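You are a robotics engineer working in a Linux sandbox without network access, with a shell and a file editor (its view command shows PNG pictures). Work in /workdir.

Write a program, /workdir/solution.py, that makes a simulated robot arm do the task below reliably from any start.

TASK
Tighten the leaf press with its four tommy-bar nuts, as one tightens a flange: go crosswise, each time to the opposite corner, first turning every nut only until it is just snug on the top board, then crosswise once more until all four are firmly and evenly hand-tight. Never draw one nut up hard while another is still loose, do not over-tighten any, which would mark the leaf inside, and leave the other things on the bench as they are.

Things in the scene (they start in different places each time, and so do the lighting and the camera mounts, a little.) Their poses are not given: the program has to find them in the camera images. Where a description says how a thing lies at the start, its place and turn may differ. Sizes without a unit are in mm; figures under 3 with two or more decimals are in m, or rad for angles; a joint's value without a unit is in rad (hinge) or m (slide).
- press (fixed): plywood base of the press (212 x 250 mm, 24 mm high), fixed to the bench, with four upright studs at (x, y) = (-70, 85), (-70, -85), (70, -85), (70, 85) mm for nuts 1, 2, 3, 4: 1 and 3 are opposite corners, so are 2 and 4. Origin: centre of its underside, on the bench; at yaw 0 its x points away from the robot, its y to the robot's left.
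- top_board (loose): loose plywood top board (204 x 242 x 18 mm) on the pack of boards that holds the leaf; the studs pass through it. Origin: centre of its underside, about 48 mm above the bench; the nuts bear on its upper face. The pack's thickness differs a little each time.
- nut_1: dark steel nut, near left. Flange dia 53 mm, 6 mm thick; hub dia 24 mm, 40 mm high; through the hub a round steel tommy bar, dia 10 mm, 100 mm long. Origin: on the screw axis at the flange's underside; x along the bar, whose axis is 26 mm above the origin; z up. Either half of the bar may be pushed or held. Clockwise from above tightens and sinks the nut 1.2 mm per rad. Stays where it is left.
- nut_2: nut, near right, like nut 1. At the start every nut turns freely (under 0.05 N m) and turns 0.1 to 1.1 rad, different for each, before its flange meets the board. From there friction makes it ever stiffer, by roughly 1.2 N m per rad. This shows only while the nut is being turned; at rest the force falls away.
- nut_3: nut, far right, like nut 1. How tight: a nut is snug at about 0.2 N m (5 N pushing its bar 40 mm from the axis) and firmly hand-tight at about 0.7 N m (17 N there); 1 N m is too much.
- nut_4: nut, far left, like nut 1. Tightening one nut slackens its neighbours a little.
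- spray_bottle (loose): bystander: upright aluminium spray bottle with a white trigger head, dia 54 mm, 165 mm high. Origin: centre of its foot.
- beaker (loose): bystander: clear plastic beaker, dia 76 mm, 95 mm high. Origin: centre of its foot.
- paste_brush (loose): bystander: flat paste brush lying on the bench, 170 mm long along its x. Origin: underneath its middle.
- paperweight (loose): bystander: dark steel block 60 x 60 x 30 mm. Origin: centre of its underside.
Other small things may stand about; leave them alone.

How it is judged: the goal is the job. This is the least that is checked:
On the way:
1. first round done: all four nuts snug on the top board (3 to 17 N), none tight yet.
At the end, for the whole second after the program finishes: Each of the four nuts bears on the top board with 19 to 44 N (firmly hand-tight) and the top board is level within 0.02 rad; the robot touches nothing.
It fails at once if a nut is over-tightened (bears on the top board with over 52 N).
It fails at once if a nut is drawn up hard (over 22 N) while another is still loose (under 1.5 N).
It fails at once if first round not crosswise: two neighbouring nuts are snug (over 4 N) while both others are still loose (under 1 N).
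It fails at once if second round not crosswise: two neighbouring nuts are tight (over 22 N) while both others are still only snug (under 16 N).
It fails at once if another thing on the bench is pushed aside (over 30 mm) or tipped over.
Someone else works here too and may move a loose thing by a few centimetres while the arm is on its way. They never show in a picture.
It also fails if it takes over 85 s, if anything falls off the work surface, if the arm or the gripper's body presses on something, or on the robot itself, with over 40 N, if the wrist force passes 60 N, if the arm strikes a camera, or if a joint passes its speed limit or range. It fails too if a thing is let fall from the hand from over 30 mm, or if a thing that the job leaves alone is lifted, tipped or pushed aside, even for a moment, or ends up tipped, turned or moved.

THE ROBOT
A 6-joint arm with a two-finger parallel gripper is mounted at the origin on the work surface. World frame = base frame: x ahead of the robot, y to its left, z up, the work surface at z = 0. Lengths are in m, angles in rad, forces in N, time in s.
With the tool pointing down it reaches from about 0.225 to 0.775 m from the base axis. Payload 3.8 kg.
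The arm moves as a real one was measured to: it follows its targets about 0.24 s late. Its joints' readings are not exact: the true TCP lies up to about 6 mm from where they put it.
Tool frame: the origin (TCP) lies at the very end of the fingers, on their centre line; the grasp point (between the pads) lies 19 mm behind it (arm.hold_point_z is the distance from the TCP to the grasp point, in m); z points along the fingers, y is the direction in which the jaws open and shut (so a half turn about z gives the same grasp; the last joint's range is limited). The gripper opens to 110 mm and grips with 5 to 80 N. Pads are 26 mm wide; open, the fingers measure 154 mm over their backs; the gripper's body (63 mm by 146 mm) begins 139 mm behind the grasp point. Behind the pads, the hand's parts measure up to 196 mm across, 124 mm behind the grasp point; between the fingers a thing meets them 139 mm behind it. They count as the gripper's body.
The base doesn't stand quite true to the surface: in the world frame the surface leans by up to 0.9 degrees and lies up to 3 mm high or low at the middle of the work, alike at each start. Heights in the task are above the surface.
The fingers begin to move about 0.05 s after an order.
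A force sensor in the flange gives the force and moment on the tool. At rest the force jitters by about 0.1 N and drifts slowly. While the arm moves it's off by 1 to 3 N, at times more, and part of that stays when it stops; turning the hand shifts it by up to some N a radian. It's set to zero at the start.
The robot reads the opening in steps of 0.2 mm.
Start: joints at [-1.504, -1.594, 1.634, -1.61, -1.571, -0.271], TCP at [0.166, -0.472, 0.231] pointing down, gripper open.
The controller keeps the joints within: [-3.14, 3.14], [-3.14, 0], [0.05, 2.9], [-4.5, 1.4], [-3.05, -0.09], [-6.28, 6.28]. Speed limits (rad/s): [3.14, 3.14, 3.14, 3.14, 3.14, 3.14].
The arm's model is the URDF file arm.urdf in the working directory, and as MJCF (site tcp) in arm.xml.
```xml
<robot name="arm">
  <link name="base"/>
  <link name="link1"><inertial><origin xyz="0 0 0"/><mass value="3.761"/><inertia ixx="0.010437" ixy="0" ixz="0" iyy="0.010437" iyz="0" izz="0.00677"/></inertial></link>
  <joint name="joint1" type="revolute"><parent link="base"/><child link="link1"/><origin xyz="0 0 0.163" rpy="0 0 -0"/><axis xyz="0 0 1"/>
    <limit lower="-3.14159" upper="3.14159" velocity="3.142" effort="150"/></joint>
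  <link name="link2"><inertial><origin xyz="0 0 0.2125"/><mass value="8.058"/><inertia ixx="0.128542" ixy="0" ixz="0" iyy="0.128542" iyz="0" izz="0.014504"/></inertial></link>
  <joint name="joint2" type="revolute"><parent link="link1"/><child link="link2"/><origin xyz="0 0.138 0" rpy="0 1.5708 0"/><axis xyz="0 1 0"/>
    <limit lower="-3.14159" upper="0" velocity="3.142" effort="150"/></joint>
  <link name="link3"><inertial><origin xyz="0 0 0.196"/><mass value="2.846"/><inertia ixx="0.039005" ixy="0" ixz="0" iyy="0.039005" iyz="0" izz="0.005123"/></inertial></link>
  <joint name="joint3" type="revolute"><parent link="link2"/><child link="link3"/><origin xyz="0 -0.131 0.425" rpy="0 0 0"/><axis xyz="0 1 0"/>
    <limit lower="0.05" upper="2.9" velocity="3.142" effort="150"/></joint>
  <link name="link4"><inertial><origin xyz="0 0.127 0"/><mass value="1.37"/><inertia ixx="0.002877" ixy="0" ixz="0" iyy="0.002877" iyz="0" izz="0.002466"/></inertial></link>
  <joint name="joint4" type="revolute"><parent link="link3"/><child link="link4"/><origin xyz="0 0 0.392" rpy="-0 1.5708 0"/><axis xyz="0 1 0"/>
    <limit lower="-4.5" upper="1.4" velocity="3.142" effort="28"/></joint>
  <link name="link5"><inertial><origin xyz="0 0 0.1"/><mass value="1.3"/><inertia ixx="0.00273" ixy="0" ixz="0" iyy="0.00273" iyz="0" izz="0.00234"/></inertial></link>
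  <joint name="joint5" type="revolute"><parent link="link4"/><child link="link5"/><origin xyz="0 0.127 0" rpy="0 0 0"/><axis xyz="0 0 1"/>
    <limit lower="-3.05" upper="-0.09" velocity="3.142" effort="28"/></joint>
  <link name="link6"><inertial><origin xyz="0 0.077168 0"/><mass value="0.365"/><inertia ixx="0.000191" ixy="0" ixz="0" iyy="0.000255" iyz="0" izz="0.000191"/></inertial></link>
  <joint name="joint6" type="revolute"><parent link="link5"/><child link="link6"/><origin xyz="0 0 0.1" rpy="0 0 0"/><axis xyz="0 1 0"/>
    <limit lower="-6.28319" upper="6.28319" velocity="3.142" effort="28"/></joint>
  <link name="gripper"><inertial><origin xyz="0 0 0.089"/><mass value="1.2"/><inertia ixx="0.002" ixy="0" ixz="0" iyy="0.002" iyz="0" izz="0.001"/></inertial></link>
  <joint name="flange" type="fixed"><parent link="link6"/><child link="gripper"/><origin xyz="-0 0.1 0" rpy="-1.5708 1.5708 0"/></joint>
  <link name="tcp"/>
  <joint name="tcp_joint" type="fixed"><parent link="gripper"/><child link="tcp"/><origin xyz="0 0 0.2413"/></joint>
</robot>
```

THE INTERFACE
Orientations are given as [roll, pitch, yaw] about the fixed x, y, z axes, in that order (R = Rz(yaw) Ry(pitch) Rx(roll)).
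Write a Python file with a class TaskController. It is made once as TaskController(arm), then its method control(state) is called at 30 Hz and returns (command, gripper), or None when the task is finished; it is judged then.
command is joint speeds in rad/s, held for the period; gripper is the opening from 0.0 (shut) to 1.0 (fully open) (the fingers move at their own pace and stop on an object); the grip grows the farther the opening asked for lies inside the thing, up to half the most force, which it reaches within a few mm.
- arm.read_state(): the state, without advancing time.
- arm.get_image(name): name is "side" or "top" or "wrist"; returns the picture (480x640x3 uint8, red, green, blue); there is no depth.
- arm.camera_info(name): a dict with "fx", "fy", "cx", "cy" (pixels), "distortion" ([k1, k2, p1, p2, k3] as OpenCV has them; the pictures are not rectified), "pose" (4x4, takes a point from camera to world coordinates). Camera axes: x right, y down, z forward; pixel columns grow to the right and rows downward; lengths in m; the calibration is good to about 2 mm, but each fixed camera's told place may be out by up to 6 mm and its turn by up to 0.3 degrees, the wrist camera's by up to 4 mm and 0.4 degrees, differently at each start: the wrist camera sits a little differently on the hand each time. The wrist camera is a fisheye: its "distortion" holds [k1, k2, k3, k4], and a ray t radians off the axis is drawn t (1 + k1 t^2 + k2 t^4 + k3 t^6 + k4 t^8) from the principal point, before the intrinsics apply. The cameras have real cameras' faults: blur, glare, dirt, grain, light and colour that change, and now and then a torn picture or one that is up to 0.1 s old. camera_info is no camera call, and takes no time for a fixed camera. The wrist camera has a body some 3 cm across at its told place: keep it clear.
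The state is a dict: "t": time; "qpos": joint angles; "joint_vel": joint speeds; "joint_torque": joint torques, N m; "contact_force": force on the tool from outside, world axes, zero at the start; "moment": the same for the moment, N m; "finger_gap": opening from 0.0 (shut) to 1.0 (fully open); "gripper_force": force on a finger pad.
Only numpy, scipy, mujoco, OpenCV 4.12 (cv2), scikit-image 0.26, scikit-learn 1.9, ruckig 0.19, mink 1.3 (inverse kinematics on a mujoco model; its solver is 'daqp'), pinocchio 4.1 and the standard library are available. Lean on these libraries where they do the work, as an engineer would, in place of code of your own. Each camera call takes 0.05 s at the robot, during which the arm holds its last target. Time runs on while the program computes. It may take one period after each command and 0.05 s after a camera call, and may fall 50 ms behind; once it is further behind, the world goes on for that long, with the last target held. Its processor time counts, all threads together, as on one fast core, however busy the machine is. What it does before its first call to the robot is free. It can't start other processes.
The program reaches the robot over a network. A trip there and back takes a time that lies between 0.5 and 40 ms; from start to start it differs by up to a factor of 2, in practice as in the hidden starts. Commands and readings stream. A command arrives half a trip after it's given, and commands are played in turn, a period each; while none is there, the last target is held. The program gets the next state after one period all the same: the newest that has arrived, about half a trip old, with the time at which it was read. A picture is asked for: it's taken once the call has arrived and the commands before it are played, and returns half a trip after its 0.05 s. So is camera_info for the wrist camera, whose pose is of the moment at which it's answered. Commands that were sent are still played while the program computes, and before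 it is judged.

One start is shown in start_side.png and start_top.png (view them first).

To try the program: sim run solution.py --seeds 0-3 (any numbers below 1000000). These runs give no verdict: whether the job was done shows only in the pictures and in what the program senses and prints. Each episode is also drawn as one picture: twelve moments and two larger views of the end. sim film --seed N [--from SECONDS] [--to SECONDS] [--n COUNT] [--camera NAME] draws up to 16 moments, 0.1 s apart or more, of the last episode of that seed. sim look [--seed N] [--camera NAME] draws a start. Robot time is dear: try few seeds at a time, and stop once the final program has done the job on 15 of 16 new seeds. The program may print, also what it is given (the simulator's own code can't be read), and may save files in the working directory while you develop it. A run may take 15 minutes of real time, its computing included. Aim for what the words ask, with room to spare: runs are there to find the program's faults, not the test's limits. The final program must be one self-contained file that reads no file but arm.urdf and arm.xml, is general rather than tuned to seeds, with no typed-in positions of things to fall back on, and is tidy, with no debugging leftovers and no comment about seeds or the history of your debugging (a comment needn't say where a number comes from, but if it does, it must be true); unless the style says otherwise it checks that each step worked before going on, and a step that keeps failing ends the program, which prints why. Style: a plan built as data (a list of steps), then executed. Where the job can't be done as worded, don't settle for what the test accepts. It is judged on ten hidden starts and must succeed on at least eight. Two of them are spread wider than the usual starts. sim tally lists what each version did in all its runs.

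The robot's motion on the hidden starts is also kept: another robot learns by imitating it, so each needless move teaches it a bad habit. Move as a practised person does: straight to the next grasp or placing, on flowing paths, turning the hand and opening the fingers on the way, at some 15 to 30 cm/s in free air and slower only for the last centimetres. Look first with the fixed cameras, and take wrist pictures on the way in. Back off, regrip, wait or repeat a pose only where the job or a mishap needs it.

View /workdir/start_side.png

View /workdir/start_top.png

```bash
cd /workdir; ls -la; cat arm.xml; sim --help; nproc
```

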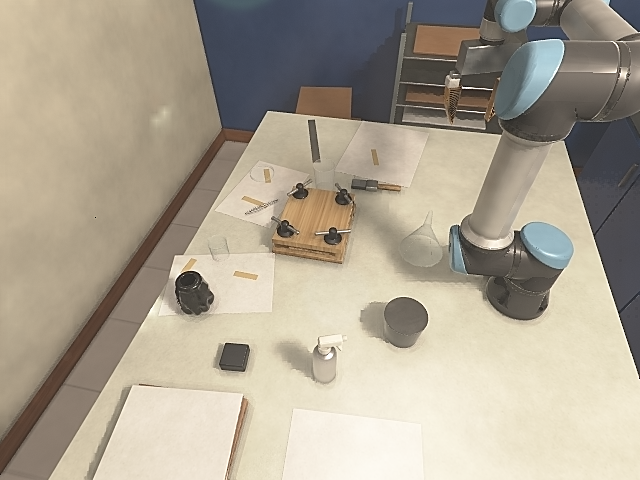

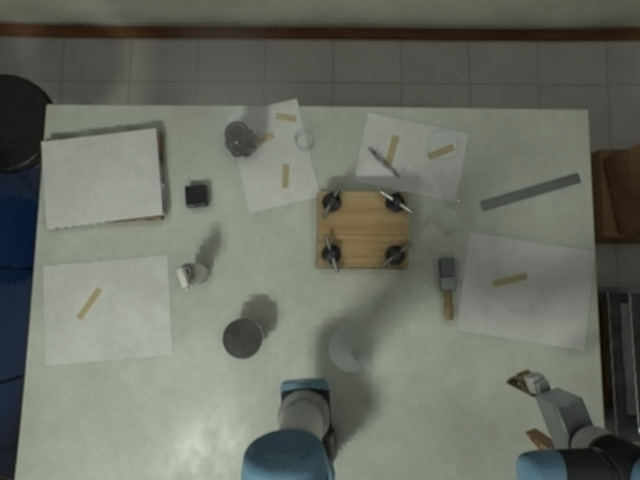

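```text
total 652
drwxr-xr-x  3 agent agent   4096 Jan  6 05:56 .
drwxr-xr-x 23 root  root    4096 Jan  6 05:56 ..
-rw-r--r--  1 agent agent   2853 Jan  1  1970 arm.urdf
-rw-r--r--  1 agent agent   1907 Jan  1  1970 arm.xml
drwxr-xr-x  2 agent agent   4096 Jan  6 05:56 pics
-rw-r--r--  1 agent agent 367899 Jan  1  1970 start_side.png
-rw-r--r--  1 agent agent 277964 Jan  1  1970 start_top.png
<mujoco model="arm">
  <compiler angle="radian" eulerseq="XYZ"/>
  <worldbody>
    <body name="link1" pos="0 0 0.163" euler="0 0 -0">
      <joint name="joint1" axis="0 0 1" range="-3.14159 3.14159" armature="2.93"/>
      <inertial pos="0 0 0" mass="3.761" fullinertia="0.010437 0.010437 0.00677 0 0 0"/>
      <body name="link2" pos="0 0.138 0" euler="0 1.5708 0">
        <joint name="joint2" axis="0 1 0" range="-3.14159 0" armature="2.94"/>
        <inertial pos="0 0 0.2125" mass="8.058" fullinertia="0.128542 0.128542 0.014504 0 0 0"/>
        <body name="link3" pos="0 -0.131 0.425" euler="0 0 0">
          <joint name="joint3" axis="0 1 0" range="0.05 2.9" armature="2.6"/>
          <inertial pos="0 0 0.196" mass="2.846" fullinertia="0.039005 0.039005 0.005123 0 0 0"/>
          <body name="link4" pos="0 0 0.392" euler="-0 1.5708 0">
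            <joint name="joint4" axis="0 1 0" range="-4.5 1.4" armature="0.307"/>
            <inertial pos="0 0.127 0" mass="1.37" fullinertia="0.002877 0.002877 0.002466 0 0 0"/>
            <body name="link5" pos="0 0.127 0" euler="0 0 0">
              <joint name="joint5" axis="0 0 1" range="-3.05 -0.09" armature="0.302"/>
              <inertial pos="0 0 0.1" mass="1.3" fullinertia="0.00273 0.00273 0.00234 0 0 0"/>
              <body name="link6" pos="0 0 0.1" euler="0 0 0">
                <joint name="joint6" axis="0 1 0" range="-6.28319 6.28319" armature="0.292"/>
                <inertial pos="0 0.077168 0" mass="0.365" fullinertia="0.000191 0.000255 0.000191 0 0 0"/>
                <body name="gripper" pos="-0 0.1 0" euler="-1.5708 1.5708 0">
                  <inertial pos="0 0 0.089" mass="1.2" diaginertia="0.002 0.002 0.001"/>
                  <site name="tcp" pos="0 0 0.2413"/>
                </body>
              </body>
            </body>
          </body>
        </body>
      </body>
    </body>
  </worldbody>
</mujoco>usage: sim [-h] {run,look,film,tally} ...

positional arguments:
  {run,look,film,tally}

options:
  -h, --help            show this help message and exit
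4
```

```bash
cd /workdir; for c in run look film tally; do sim $c --help; done; ls pics; sim tally; python -c "import sys;print(sys.version)"; python -c "import matplotlib"; python -c "import PIL"
```

```bash
cd /workdir; sim look --seed 1 --camera top; sim look --seed 2 --camera wrist; sim look --seed 3; ls pics
```

```text
usage: sim run [-h] [--seeds SEEDS] [--film] program

positional arguments:
  program

options:
  -h, --help     show this help message and exit
  --seeds SEEDS
  --film
usage: sim look [-h] [--seed SEED] [--camera CAMERA]

options:
  -h, --help       show this help message and exit
  --seed SEED
  --camera CAMERA
usage: sim film [-h] [--seed SEED] [--from START] [--to STOP] [--n N]
                [--camera CAMERA]

options:
  -h, --help       show this help message and exit
  --seed SEED
  --from START
  --to STOP
  --n N
  --camera CAMERA
usage: sim tally [-h] [program]

positional arguments:
  program

options:
  -h, --help  show this help message and exit
no runs yet
3.13.15 (main, Aug  5 2026, 12:25:43) [GCC 15.3.0]
Traceback (most recent call last):
  File "<string>", line 1, in <module>
    import matplotlib
ModuleNotFoundError: No module named 'matplotlib'
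```

```text
picture: /workdir/pics/look_1.png
picture: /workdir/pics/look_2.png
picture: /workdir/pics/look_3.png
look_1.png
look_2.png
look_3.png
```

View /workdir/pics/look_1.png

View /workdir/pics/look_2.png

View /workdir/pics/look_3.png

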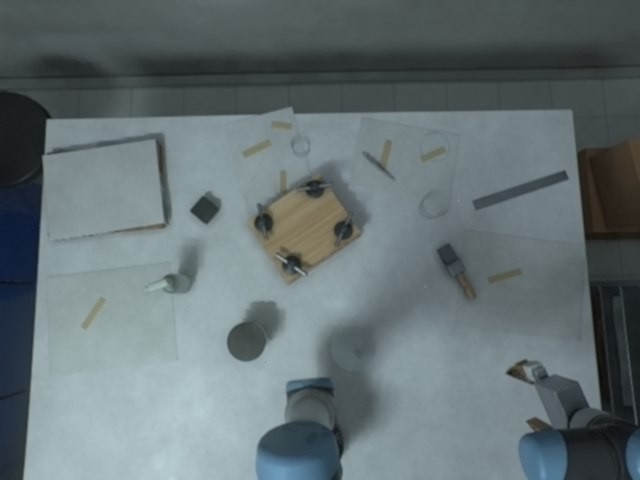

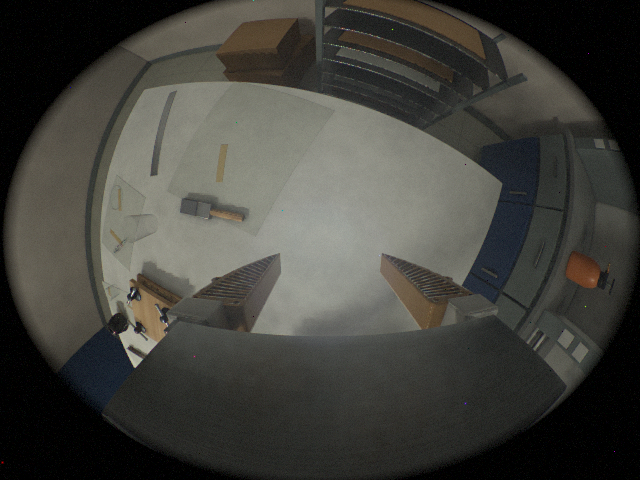

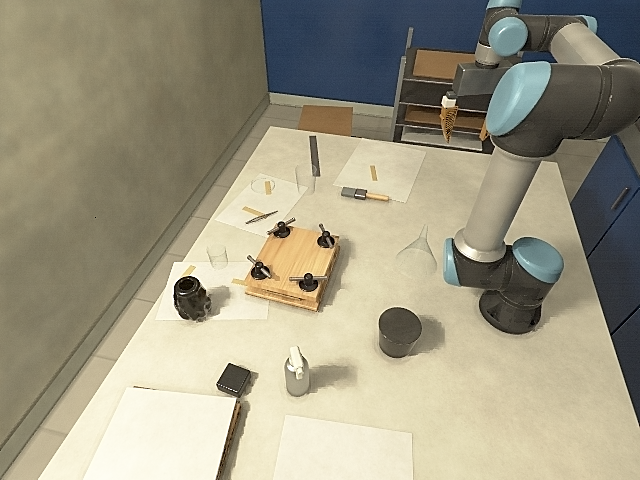

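```bash
cd /workdir; mkdir -p dev data; cat > dev/grab.py <<'E'
import numpy as np, pickle, time, os
class TaskController:
    def __init__(s, arm): s.arm=arm
    def control(s, st):
        a=s.arm
        d={n:(a.get_image(n),a.camera_info(n)) for n in ('top','side','wrist')}
        d['state']=st
        k=len([f for f in os.listdir('data') if f.startswith('start')])
        pickle.dump(d,open('data/start_%d_%d.pkl'%(k,int(time.time()*1000)%100000),'wb'))
        np.set_printoptions(precision=4,suppress=True)
        if k<1:
            for n in ('top','side','wrist'): print(n,d[n][1])
            print(st, [x for x in dir(a) if x[0]!='_'])
        return None
E
time sim run dev/grab.py --seeds 0-9; ls data
```

```text
seed 0: ran (1.47 s)
  peaks (forces smoothed over 0.04 s; joint_speed as a share of its limit): {'wrist_N': 0.02, 'joint_speed': 0.0}
seed 1: ran (1.47 s)
  peaks (forces smoothed over 0.04 s; joint_speed as a share of its limit): {'wrist_N': 0.02, 'joint_speed': 0.0}
seed 2: ran (1.47 s)
  peaks (forces smoothed over 0.04 s; joint_speed as a share of its limit): {'wrist_N': 0.02, 'joint_speed': 0.0}
  printed:
    top {'fx': 426.15999999999997, 'fy': 426.15999999999997, 'cx': 319.5, 'cy': 239.5, 'distortion': array([-0.05,  0.06,  0.  ,  0.  ,  0.  ]), 'pose': array([[ 0.0142, -0.9922,  0.1235,  0.4122],
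           [-0.9993, -0.0184, -0.0333,  0.0149],
           [ 0.0354, -0.123 , -0.9918,  1.231 ],
           [ 0.    ,  0.    ,  0.    ,  1.    ]])}
    side {'fx': 398.4, 'fy': 398.4, 'cx': 318.0, 'cy': 247.5, 'distortion': array([0.0368, 0.    , 0.    , 0.    , 0.    ]), 'pose': array([[-0.9689, -0.1752,  0.1745,  0.3632],
           [-0.2472,  0.7086, -0.6609,  0.7558],
           [-0.0079, -0.6835, -0.7299,  0.936 ],
           [ 0.    ,  0.    ,  0.    ,  1.    ]])}
    wrist {'fx': 217.0933333333333, 'fy': 193.2133333333333, 'cx': 320.67333333333335, 'cy': 241.96666666666667, 'distortion': array([-0.0148, -0.0311,  0.0097, -0.001 ]), 'pose': array([[-0.9438, -0.3222, -0.0739,  0.2008],
           [-0.3305,  0.9199,  0.2109, -0.5392],
           [ 0.    ,  0.2234, -0.9747,  0.4525],
           [ 0.    ,  0.    ,  0.    ,  1.    ]])}
    {'t': 0.0, 'qpos': array([-1.5043, -1.5943,  1.6338, -1.6103, -1.5708, -0.2713]), 'joint_vel': array([-0.0005, -0.0008,  0.0005,  0.0008,  0.001 , -0.001 ]), 'joint_torque': array([ -0.0457, -23.5069, -24.5241,  -2.8464,  -0.034 ,  -0.0407]), 'contact_force': array([0., 0., 0.]), 'moment': array([-0.0001,  0.0008,  0.0006]), 'gripper_force': 0.0, 'finger_gap': 0.9995294117647058} ['Unreachable', 'camera_info', 'get_image', 'hold_point_z', 'read_state']
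seed 3: ran (1.47 s)
  peaks (forces smoothed over 0.04 s; joint_speed as a share of its limit): {'wrist_N': 0.02, 'joint_speed': 0.0}
seed 4: ran (1.47 s)
  peaks (forces smoothed over 0.04 s; joint_speed as a share of its limit): {'wrist_N': 0.02, 'joint_speed': 0.0}
seed 5: ran (1.47 s)
  peaks (forces smoothed over 0.04 s; joint_speed as a share of its limit): {'wrist_N': 0.02, 'joint_speed': 0.0}
seed 6: ran (1.47 s)
  peaks (forces smoothed over 0.04 s; joint_speed as a share of its limit): {'wrist_N': 0.02, 'joint_speed': 0.0}
seed 7: ran (1.47 s)
  peaks (forces smoothed over 0.04 s; joint_speed as a share of its limit): {'wrist_N': 0.02, 'joint_speed': 0.0}
seed 8: ran (1.47 s)
  peaks (forces smoothed over 0.04 s; joint_speed as a share of its limit): {'wrist_N': 0.02, 'joint_speed': 0.0}
seed 9: ran (1.47 s)
  peaks (forces smoothed over 0.04 s; joint_speed as a share of its limit): {'wrist_N': 0.02, 'joint_speed': 0.0}
10 run
start_0_83617.pkl
start_1_83663.pkl
start_2_83953.pkl
start_3_86938.pkl
start_4_93888.pkl
start_5_94407.pkl
start_6_94589.pkl
start_7_98149.pkl
start_8_2526.pkl
start_9_3000.pkl

real	0m27.856s
user	0m0.032s
sys	0m0.016s
```

```bash
cd /workdir; cat > dev/rect.py <<'E'
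import numpy as np, pickle, glob, cv2
def proj(info,P):
    T=info['pose']; pc=(P-T[:3,3])@T[:3,:3]
    x,y=pc[...,0]/pc[...,2],pc[...,1]/pc[...,2]; r2=x*x+y*y; k=info['distortion']
    s=1+k[0]*r2+k[1]*r2**2
    return np.stack([info['fx']*x*s+info['cx'],info['fy']*y*s+info['cy']],-1)
fs=sorted(glob.glob('data/start*'))
for cam in('top','side'):
  out=[]
  for f in fs:
    d=pickle.load(open(f,'rb')); im,info=d[cam]
    X,Y=np.meshgrid(np.arange(.78,.3,-.0012),np.arange(.27,-.3,-.0012),indexing='ij')
    uv=proj(info,np.stack([X,Y,X*0+.072],-1)).astype('f4')
    out.append(cv2.remap(im,uv[...,0],uv[...,1],cv2.INTER_CUBIC))
  out+= [out[0]*0]*2
  cv2.imwrite('pics/r_%s.png'%cam,np.vstack([np.hstack(out[i:i+4]) for i in (0,4,8)])[...,::-1])
import mujoco
m=mujoco.MjModel.from_xml_path('arm.xml');D=mujoco.MjData(m)
np.set_printoptions(precision=4,suppress=True)
for f in fs:
    d=pickle.load(open(f,'rb'));D.qpos[:]=d['state']['qpos'];mujoco.mj_forward(m,D)
    T=np.eye(4);T[:3,:3]=D.site_xmat[0].reshape(3,3);T[:3,3]=D.site_xpos[0]
    H=np.linalg.inv(T)@d['wrist'][1]['pose'];print(H[:3,3],H[:3,2],H[:3,0])
print(T)
E
python dev/rect.py
```

View /workdir/pics/r_top.png

View /workdir/pics/r_side.png

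```text
[-0.0753  0.0108 -0.2215] [0.2234 0.0002 0.9747] [ 0.0009 -1.     -0.    ]
[-0.0753  0.0108 -0.2214] [0.2234 0.0002 0.9747] [ 0.0009 -1.     -0.    ]
[-0.0753  0.0108 -0.2214] [0.2234 0.0002 0.9747] [ 0.0009 -1.     -0.    ]
[-0.0753  0.0108 -0.2215] [0.2234 0.0002 0.9747] [ 0.001 -1.    -0.   ]
[-0.0753  0.0108 -0.2214] [0.2235 0.0002 0.9747] [ 0.001 -1.    -0.   ]
[-0.0753  0.0108 -0.2215] [0.2234 0.0002 0.9747] [ 0.0009 -1.     -0.    ]
[-0.0753  0.0108 -0.2214] [0.2234 0.0002 0.9747] [ 0.0009 -1.      0.    ]
[-0.0753  0.0108 -0.2214] [0.2235 0.0002 0.9747] [ 0.0009 -1.     -0.    ]
[-0.0753  0.0108 -0.2214] [0.2235 0.0002 0.9747] [ 0.0009 -1.     -0.    ]
[-0.0753  0.0108 -0.2215] [0.2234 0.0002 0.9747] [ 0.0009 -1.     -0.    ]
[[-0.3314  0.9435 -0.      0.1657]
 [ 0.9435  0.3314  0.0001 -0.4717]
 [ 0.0001 -0.     -1.      0.2311]
 [ 0.      0.      0.      1.    ]]
```

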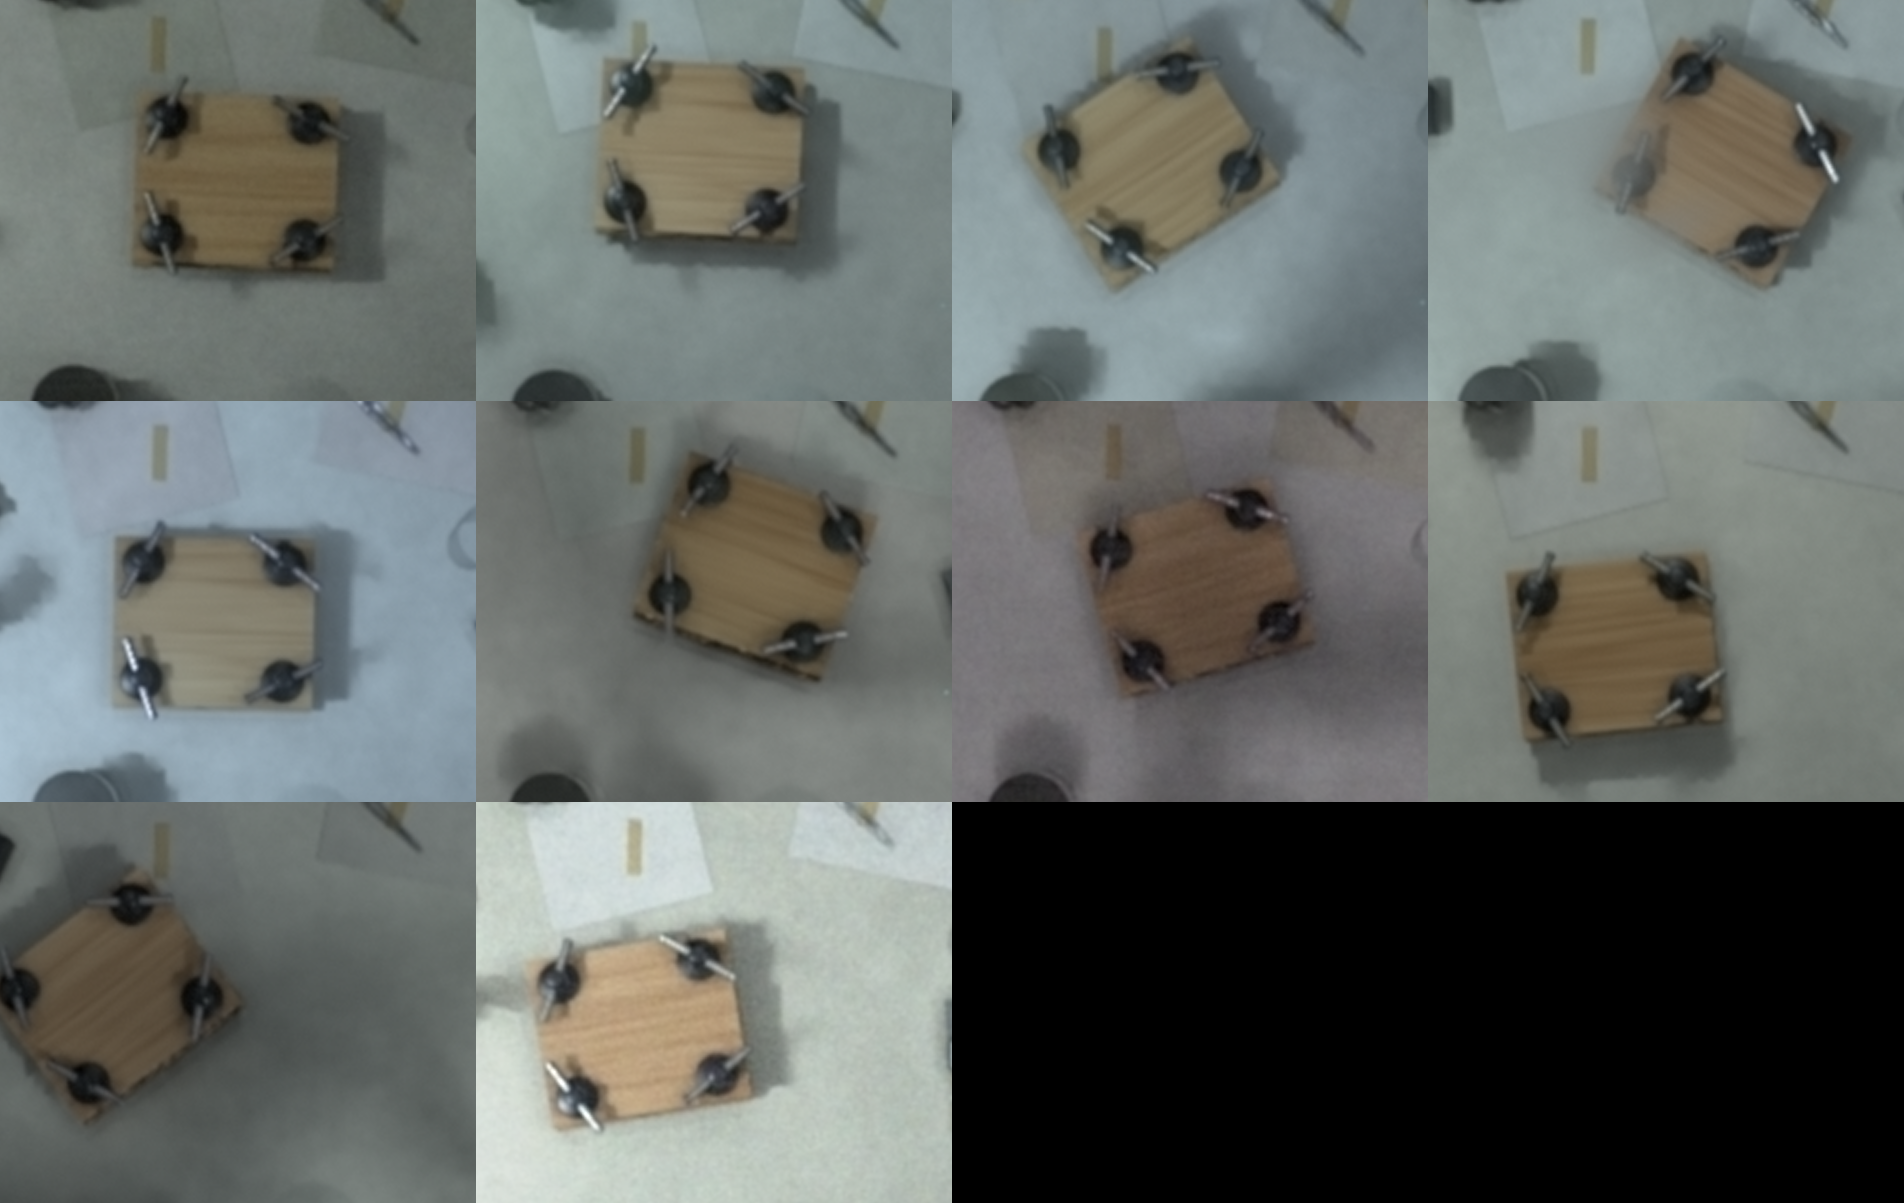

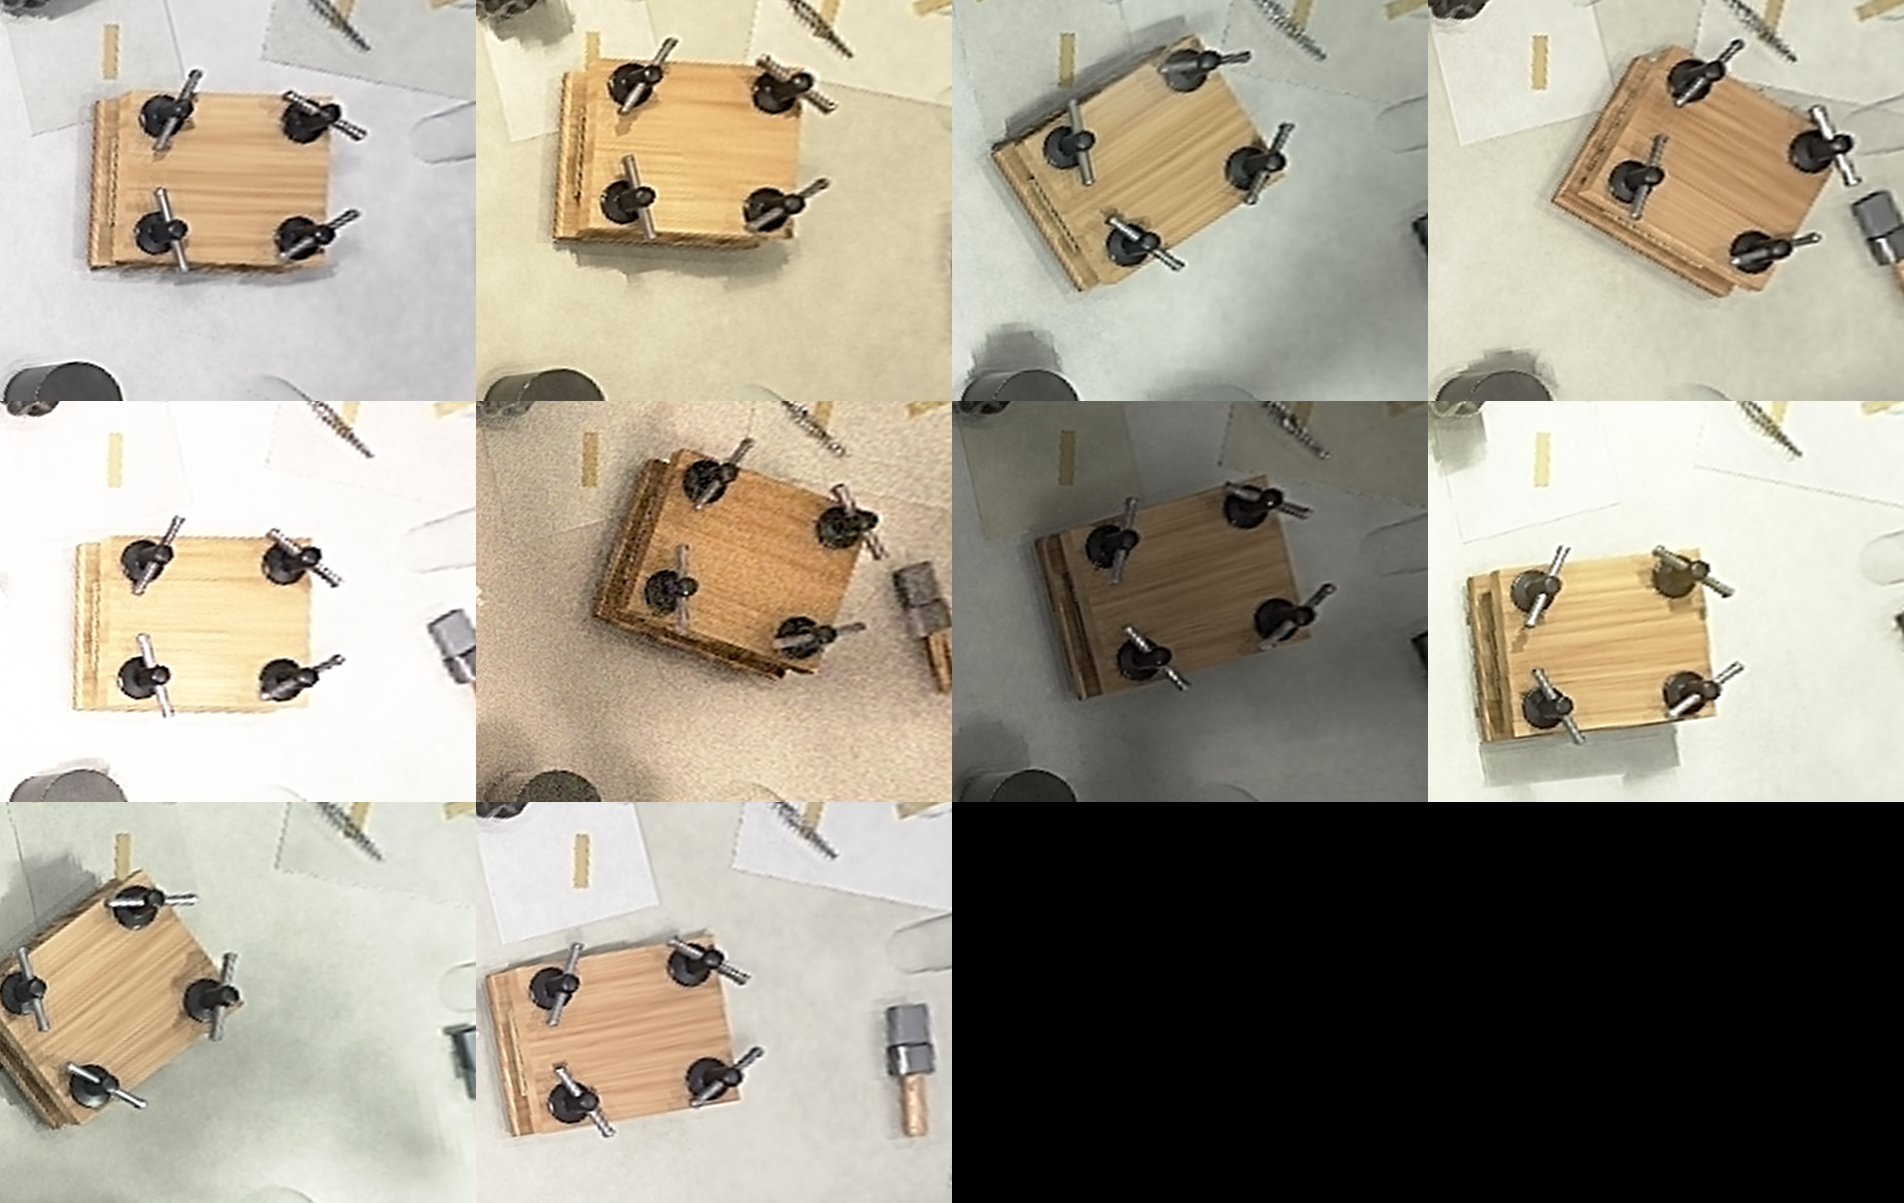

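```bash
cd /workdir; cat > dev/vis.py <<'E'
import cv2
import numpy as np
from scipy.optimize import least_squares

cv2.setNumThreads(1)

STUDS = np.array([[-0.070, 0.085], [-0.070, -0.085], [0.070, -0.085], [0.070, 0.085]])
BOARD_TOP = 0.066
FLANGE_RADIUS = 0.0265
FLANGE_TOP = 0.007
BAR_HEIGHT = 0.027
BAR_RADIUS = 0.005


class Failure(Exception):
    pass


def wrap_half_turn(angle):
    return (angle + np.pi / 2) % np.pi - np.pi / 2


def stud_offsets(yaw):
    c, s = np.cos(yaw), np.sin(yaw)
    return STUDS @ np.array([[c, s], [-s, c]])


def nut_origins(press):
    """Where the studs leave the top board, for press = (x, y, z of the board's face, yaw)."""
    return np.column_stack([press[:2] + stud_offsets(press[3]), np.full(4, press[2])])


class View:
    """One picture with its calibration."""

    def __init__(self, image, info, fisheye=False):
        self.image, self.info, self.fisheye = image, info, fisheye
        self.pose = np.asarray(info["pose"])

    def project(self, points):
        p = (points - self.pose[:3, 3]) @ self.pose[:3, :3]
        k = self.info["distortion"]
        off_axis = np.maximum(np.hypot(p[..., 0], p[..., 1]), 1e-9)
        if self.fisheye:
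            t = np.arctan2(off_axis, p[..., 2])
            radius = t * np.polyval([k[3], k[2], k[1], k[0], 1], t * t)
        else:
            t = off_axis / np.maximum(p[..., 2], 1e-3)
            radius = t * np.polyval([k[4], k[1], k[0], 1], t * t)
        scale = radius / off_axis
        return (self.info["cx"] + self.info["fx"] * scale * p[..., 0],
                self.info["cy"] + self.info["fy"] * scale * p[..., 1])

    def sample(self, points):
        """Log colour at a 2-D array of world points."""
        u, v = self.project(points)
        colour = cv2.remap(self.image, u.astype(np.float32), v.astype(np.float32),
                           cv2.INTER_LINEAR, borderMode=cv2.BORDER_REPLICATE)
        return np.log(colour.astype(np.float32) + 20)

    def rim_map(self, xs, ys, z):
        """For each grid point at height z: how well it fits as the centre of a dark flange (-1..1)."""
        step = xs[1] - xs[0]
        grid = np.stack(np.broadcast_arrays(xs[:, None], ys[None, :], z), axis=-1)
        red = cv2.GaussianBlur(self.sample(grid)[..., 0], (0, 0), 0.0015 / step)
        gx, gy = np.gradient(red, np.float32(step))
        norm = np.hypot(gx, gy) + 25
        n = int(FLANGE_RADIUS / step) + 4
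        dx, dy = np.mgrid[-n:n + 1, -n:n + 1] * step
        r = np.hypot(dx, dy) + 1e-9
        ring = np.exp(-0.5 * ((r - FLANGE_RADIUS) / step) ** 2)
        ring /= ring.sum()
        return sum(cv2.filter2D(g / norm, -1, (ring * d / r).astype(np.float32))
                   for g, d in ((gx, dx), (gy, dy)))

    def find_flange(self, origin, reach):
        """Centre of the flange's top face within reach of a nut's expected place, and its rim score."""
        step = 0.0015
        n, inner = int((reach + FLANGE_RADIUS) / step) + 5, int(reach / step)
        ticks = np.arange(-n, n + 1) * step
        z = origin[2] + FLANGE_TOP
        score = self.rim_map(origin[0] + ticks, origin[1] + ticks, z)
        window = score[n - inner:n + inner + 1, n - inner:n + inner + 1]
        i, j = np.add(np.unravel_index(window.argmax(), window.shape), n - inner)
        near = score[i - 2:i + 3, j - 2:j + 3]
        weight = np.maximum(near - 0.8 * score[i, j], 0) + 1e-9
        x = np.average(ticks[i - 2:i + 3], weights=weight.sum(1))
        y = np.average(ticks[j - 2:j + 3], weights=weight.sum(0))
        return np.array([origin[0] + x, origin[1] + y, z]), float(score[i, j])

    def ray_at(self, point, z):
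        """Where the line of sight through a point passes height z."""
        eye = self.pose[:3, 3]
        return eye + (point - eye) * (z - eye[2]) / (point[2] - eye[2])

    def bar_scores(self, flange):
        """For each of BAR_ANGLES: the strength of a bar's two long edges in that direction."""
        along = np.r_[-0.047:-0.0165:0.002, 0.017:0.0475:0.002]
        across = np.arange(-0.009, 0.0091, 0.0015)
        c, s = np.cos(BAR_ANGLES)[:, None, None], np.sin(BAR_ANGLES)[:, None, None]
        a, b = along[None, :, None], across[None, None, :]
        points = flange + np.stack(np.broadcast_arrays(
            a * c - b * s, a * s + b * c, BAR_HEIGHT - FLANGE_TOP), axis=-1)
        colour = self.sample(points.reshape(len(BAR_ANGLES), -1, 3))
        colour = colour.reshape(len(BAR_ANGLES), 4, -1, len(across), 3).mean(axis=2)
        core = colour[:, :, 4:9]
        left = np.linalg.norm(core - colour[:, :, :2].mean(2, keepdims=True), axis=-1).mean(-1)
        right = np.linalg.norm(core - colour[:, :, -2:].mean(2, keepdims=True), axis=-1).mean(-1)
        return np.sqrt(np.minimum(left, right)).mean(axis=1)


BAR_ANGLES = np.radians(np.arange(0, 180, 2.0))


def search_press(views):
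    """Coarse press pose: the best fit of four flanges anywhere within the arm's reach."""
    step, pad = 0.003, 40
    xs, ys = np.arange(0.10, 0.92, step), np.arange(-0.60, 0.60, step)
    rims = sum(cv2.dilate(v.rim_map(xs, ys, BOARD_TOP + FLANGE_TOP), np.ones((3, 3))) for v in views)
    rows, cols = len(xs) - 2 * pad, len(ys) - 2 * pad
    best, press = -np.inf, None
    for yaw in np.radians(np.arange(-90, 90, 2.0)):
        shifts = pad + np.rint(stud_offsets(yaw) / step).astype(int)
        total = sum(rims[i:i + rows, j:j + cols] for i, j in shifts)
        i, j = np.unravel_index(total.argmax(), total.shape)
        if total[i, j] > best:
            best, press = total[i, j], np.array([xs[i + pad], ys[j + pad], BOARD_TOP, yaw])
    return press, best/4/len(views)


def fit_press(sightings, guess, height_weight):
    """Press pose that best explains sightings = [(view, nut, flange centre)], and each one's miss."""
    def misses(press):
        nuts = nut_origins(press)
        return np.array([view.ray_at(centre, press[2] + FLANGE_TOP)[:2] - nuts[nut, :2]
                         for view, nut, centre in sightings])

    fit = least_squares(lambda p: np.r_[misses(p).ravel(), height_weight * (p[2] - guess[2])],
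                        guess, loss="soft_l1", f_scale=0.002, x_scale=[1, 1, 1, 10], max_nfev=12)
    return fit.x, np.linalg.norm(misses(fit.x), axis=1)
E
cat > dev/t1.py <<'E'
import sys; sys.path.insert(0,'dev')
from vis import *
import pickle,glob,time
np.set_printoptions(precision=3,suppress=True,linewidth=170)
out=[]
for f in sorted(glob.glob('data/start*')):
    d=pickle.load(open(f,'rb')); V=[View(*d[c]) for c in('top','side')]
    t=time.time();p,b=search_press(V);t1=time.time()-t
    S=[];sc=[];B=np.zeros((2,4,90))
    for k,v in enumerate(V):
        for i,o in enumerate(nut_origins(p)):
            c,s=v.find_flange(o,.015);S.append((v,i,c));sc.append(s);B[k,i]=v.bar_scores(c)
    p2,m=fit_press(S,p,2.)
    print(f,p2,round(b,2),np.array(sc),m*1000,round(t1,2),round(time.time()-t,2))
    T=B.sum(0);A=BAR_ANGLES[T.argmax(1)]
    print('   ',B.argmax(2).ravel()*2,T.argmax(1)*2,[round(float((T[i].max()-np.median(T[i]))/(T[i][abs(wrap_half_turn(BAR_ANGLES-A[i]))>.35].max()-np.median(T[i]))),1) for i in range(4)], np.degrees(A-p2[3])%180)
E
python dev/t1.py
```

```text
data/start_0_83617.pkl [ 0.567 -0.01   0.063 -0.041] 0.53 [0.583 0.644 0.652 0.608 0.589 0.647 0.633 0.606] [1.141 3.621 3.321 1.624 4.314 3.477 2.663 2.004] 0.17 0.28
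    [ 18 124  62 152  20 126  54 152] [ 20 126  62 152] [2.2, 2.5, 3.8, 1.7] [ 22.335 128.335  64.335 154.335]
data/start_1_83663.pkl [ 0.603  0.004  0.066 -0.058] 0.55 [0.611 0.667 0.625 0.477 0.633 0.677 0.666 0.641] [0.921 1.771 1.824 2.032 2.718 0.097 0.909 1.547] 0.15 0.25
    [ 16 124  44 146  20 122  54 150] [ 12 122  54 148] [2.1, 2.3, 2.2, 2.6] [ 15.315 125.315  57.315 151.315]
data/start_2_83953.pkl [0.588 0.032 0.07  0.574] 0.53 [0.568 0.654 0.597 0.67  0.593 0.645 0.617 0.566] [1.221 2.311 2.183 2.122 2.925 2.082 2.577 0.869] 0.15 0.25
    [ 56 156 100  20  52 150 100  10] [ 52 150 100  10] [4.6, 1.5, 4.7, 3.3] [ 19.11 117.11  67.11 157.11]
data/start_3_86938.pkl [ 0.584 -0.085  0.062 -0.529] 0.51 [0.368 0.655 0.55  0.64  0.616 0.699 0.732 0.637] [3.096 3.718 4.936 3.961 4.835 3.682 3.672 3.408] 0.14 0.25
    [150 106  26 128 154 106  28 134] [154 106  26 134] [1.6, 2.4, 4.4, 3.8] [  4.331 136.331  56.331 164.331]
data/start_4_93888.pkl [ 0.516  0.016  0.065 -0.02 ] 0.53 [0.55  0.665 0.589 0.631 0.552 0.655 0.567 0.63 ] [0.526 1.275 0.837 1.831 1.745 1.618 1.782 0.188] 0.14 0.25
    [ 20 130  54 162  22 114  54 156] [ 22 118  54 156] [5.2, 3.0, 7.5, 2.7] [ 23.15 119.15  55.15 157.15]
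data/start_5_94407.pkl [ 0.588 -0.064  0.063 -0.336] 0.56 [0.643 0.59  0.622 0.641 0.609 0.666 0.687 0.744] [2.223 2.449 2.077 2.728 5.69  2.9   1.878 1.977] 0.14 0.24
    [178 102  34 140   2 102  36 146] [  0 102  36 146] [2.2, 6.1, 2.7, 4.1] [ 19.249 121.249  55.249 165.249]
data/start_6_94589.pkl [ 0.56  -0.019  0.065  0.279] 0.54 [0.631 0.639 0.591 0.635 0.539 0.699 0.662 0.565] [1.808 2.12  0.931 2.994 4.5   1.492 2.8   2.828] 0.14 0.25
    [ 48 130  72 164  42 128  66 160] [ 44 128  74 162] [3.0, 3.9, 2.5, 1.9] [ 27.999 111.999  57.999 145.999]
data/start_7_98149.pkl [0.49  0.05  0.063 0.102] 0.52 [0.607 0.596 0.607 0.637 0.607 0.654 0.592 0.557] [2.74  1.832 1.927 2.198 2.823 2.455 2.261 2.072] 0.14 0.25
    [ 30 126  56 152  32 130  62 158] [ 32 128  62 158] [2.9, 3.4, 2.2, 1.9] [ 26.145 122.145  56.145 152.145]
data/start_8_2526.pkl [0.548 0.137 0.067 0.646] 0.54 [0.644 0.631 0.629 0.653 0.547 0.575 0.592 0.604] [2.617 2.262 2.935 1.438 3.028 1.427 2.487 2.386] 0.14 0.25
    [ 58 172  94  16  60 166  88  16] [ 60 170  90  16] [5.2, 3.9, 3.0, 5.4] [ 23.008 133.008  53.008 159.008]
data/start_9_3000.pkl [0.506 0.079 0.057 0.158] 0.49 [0.504 0.614 0.593 0.628 0.605 0.651 0.618 0.635] [1.276 5.209 5.093 3.578 3.282 2.407 2.62  4.44 ] 0.14 0.24
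    [ 38 134  62 168  38 136  56 162] [ 38 134  60 168] [2.5, 2.6, 2.6, 2.3] [ 28.921 124.921  50.921 158.921]
```

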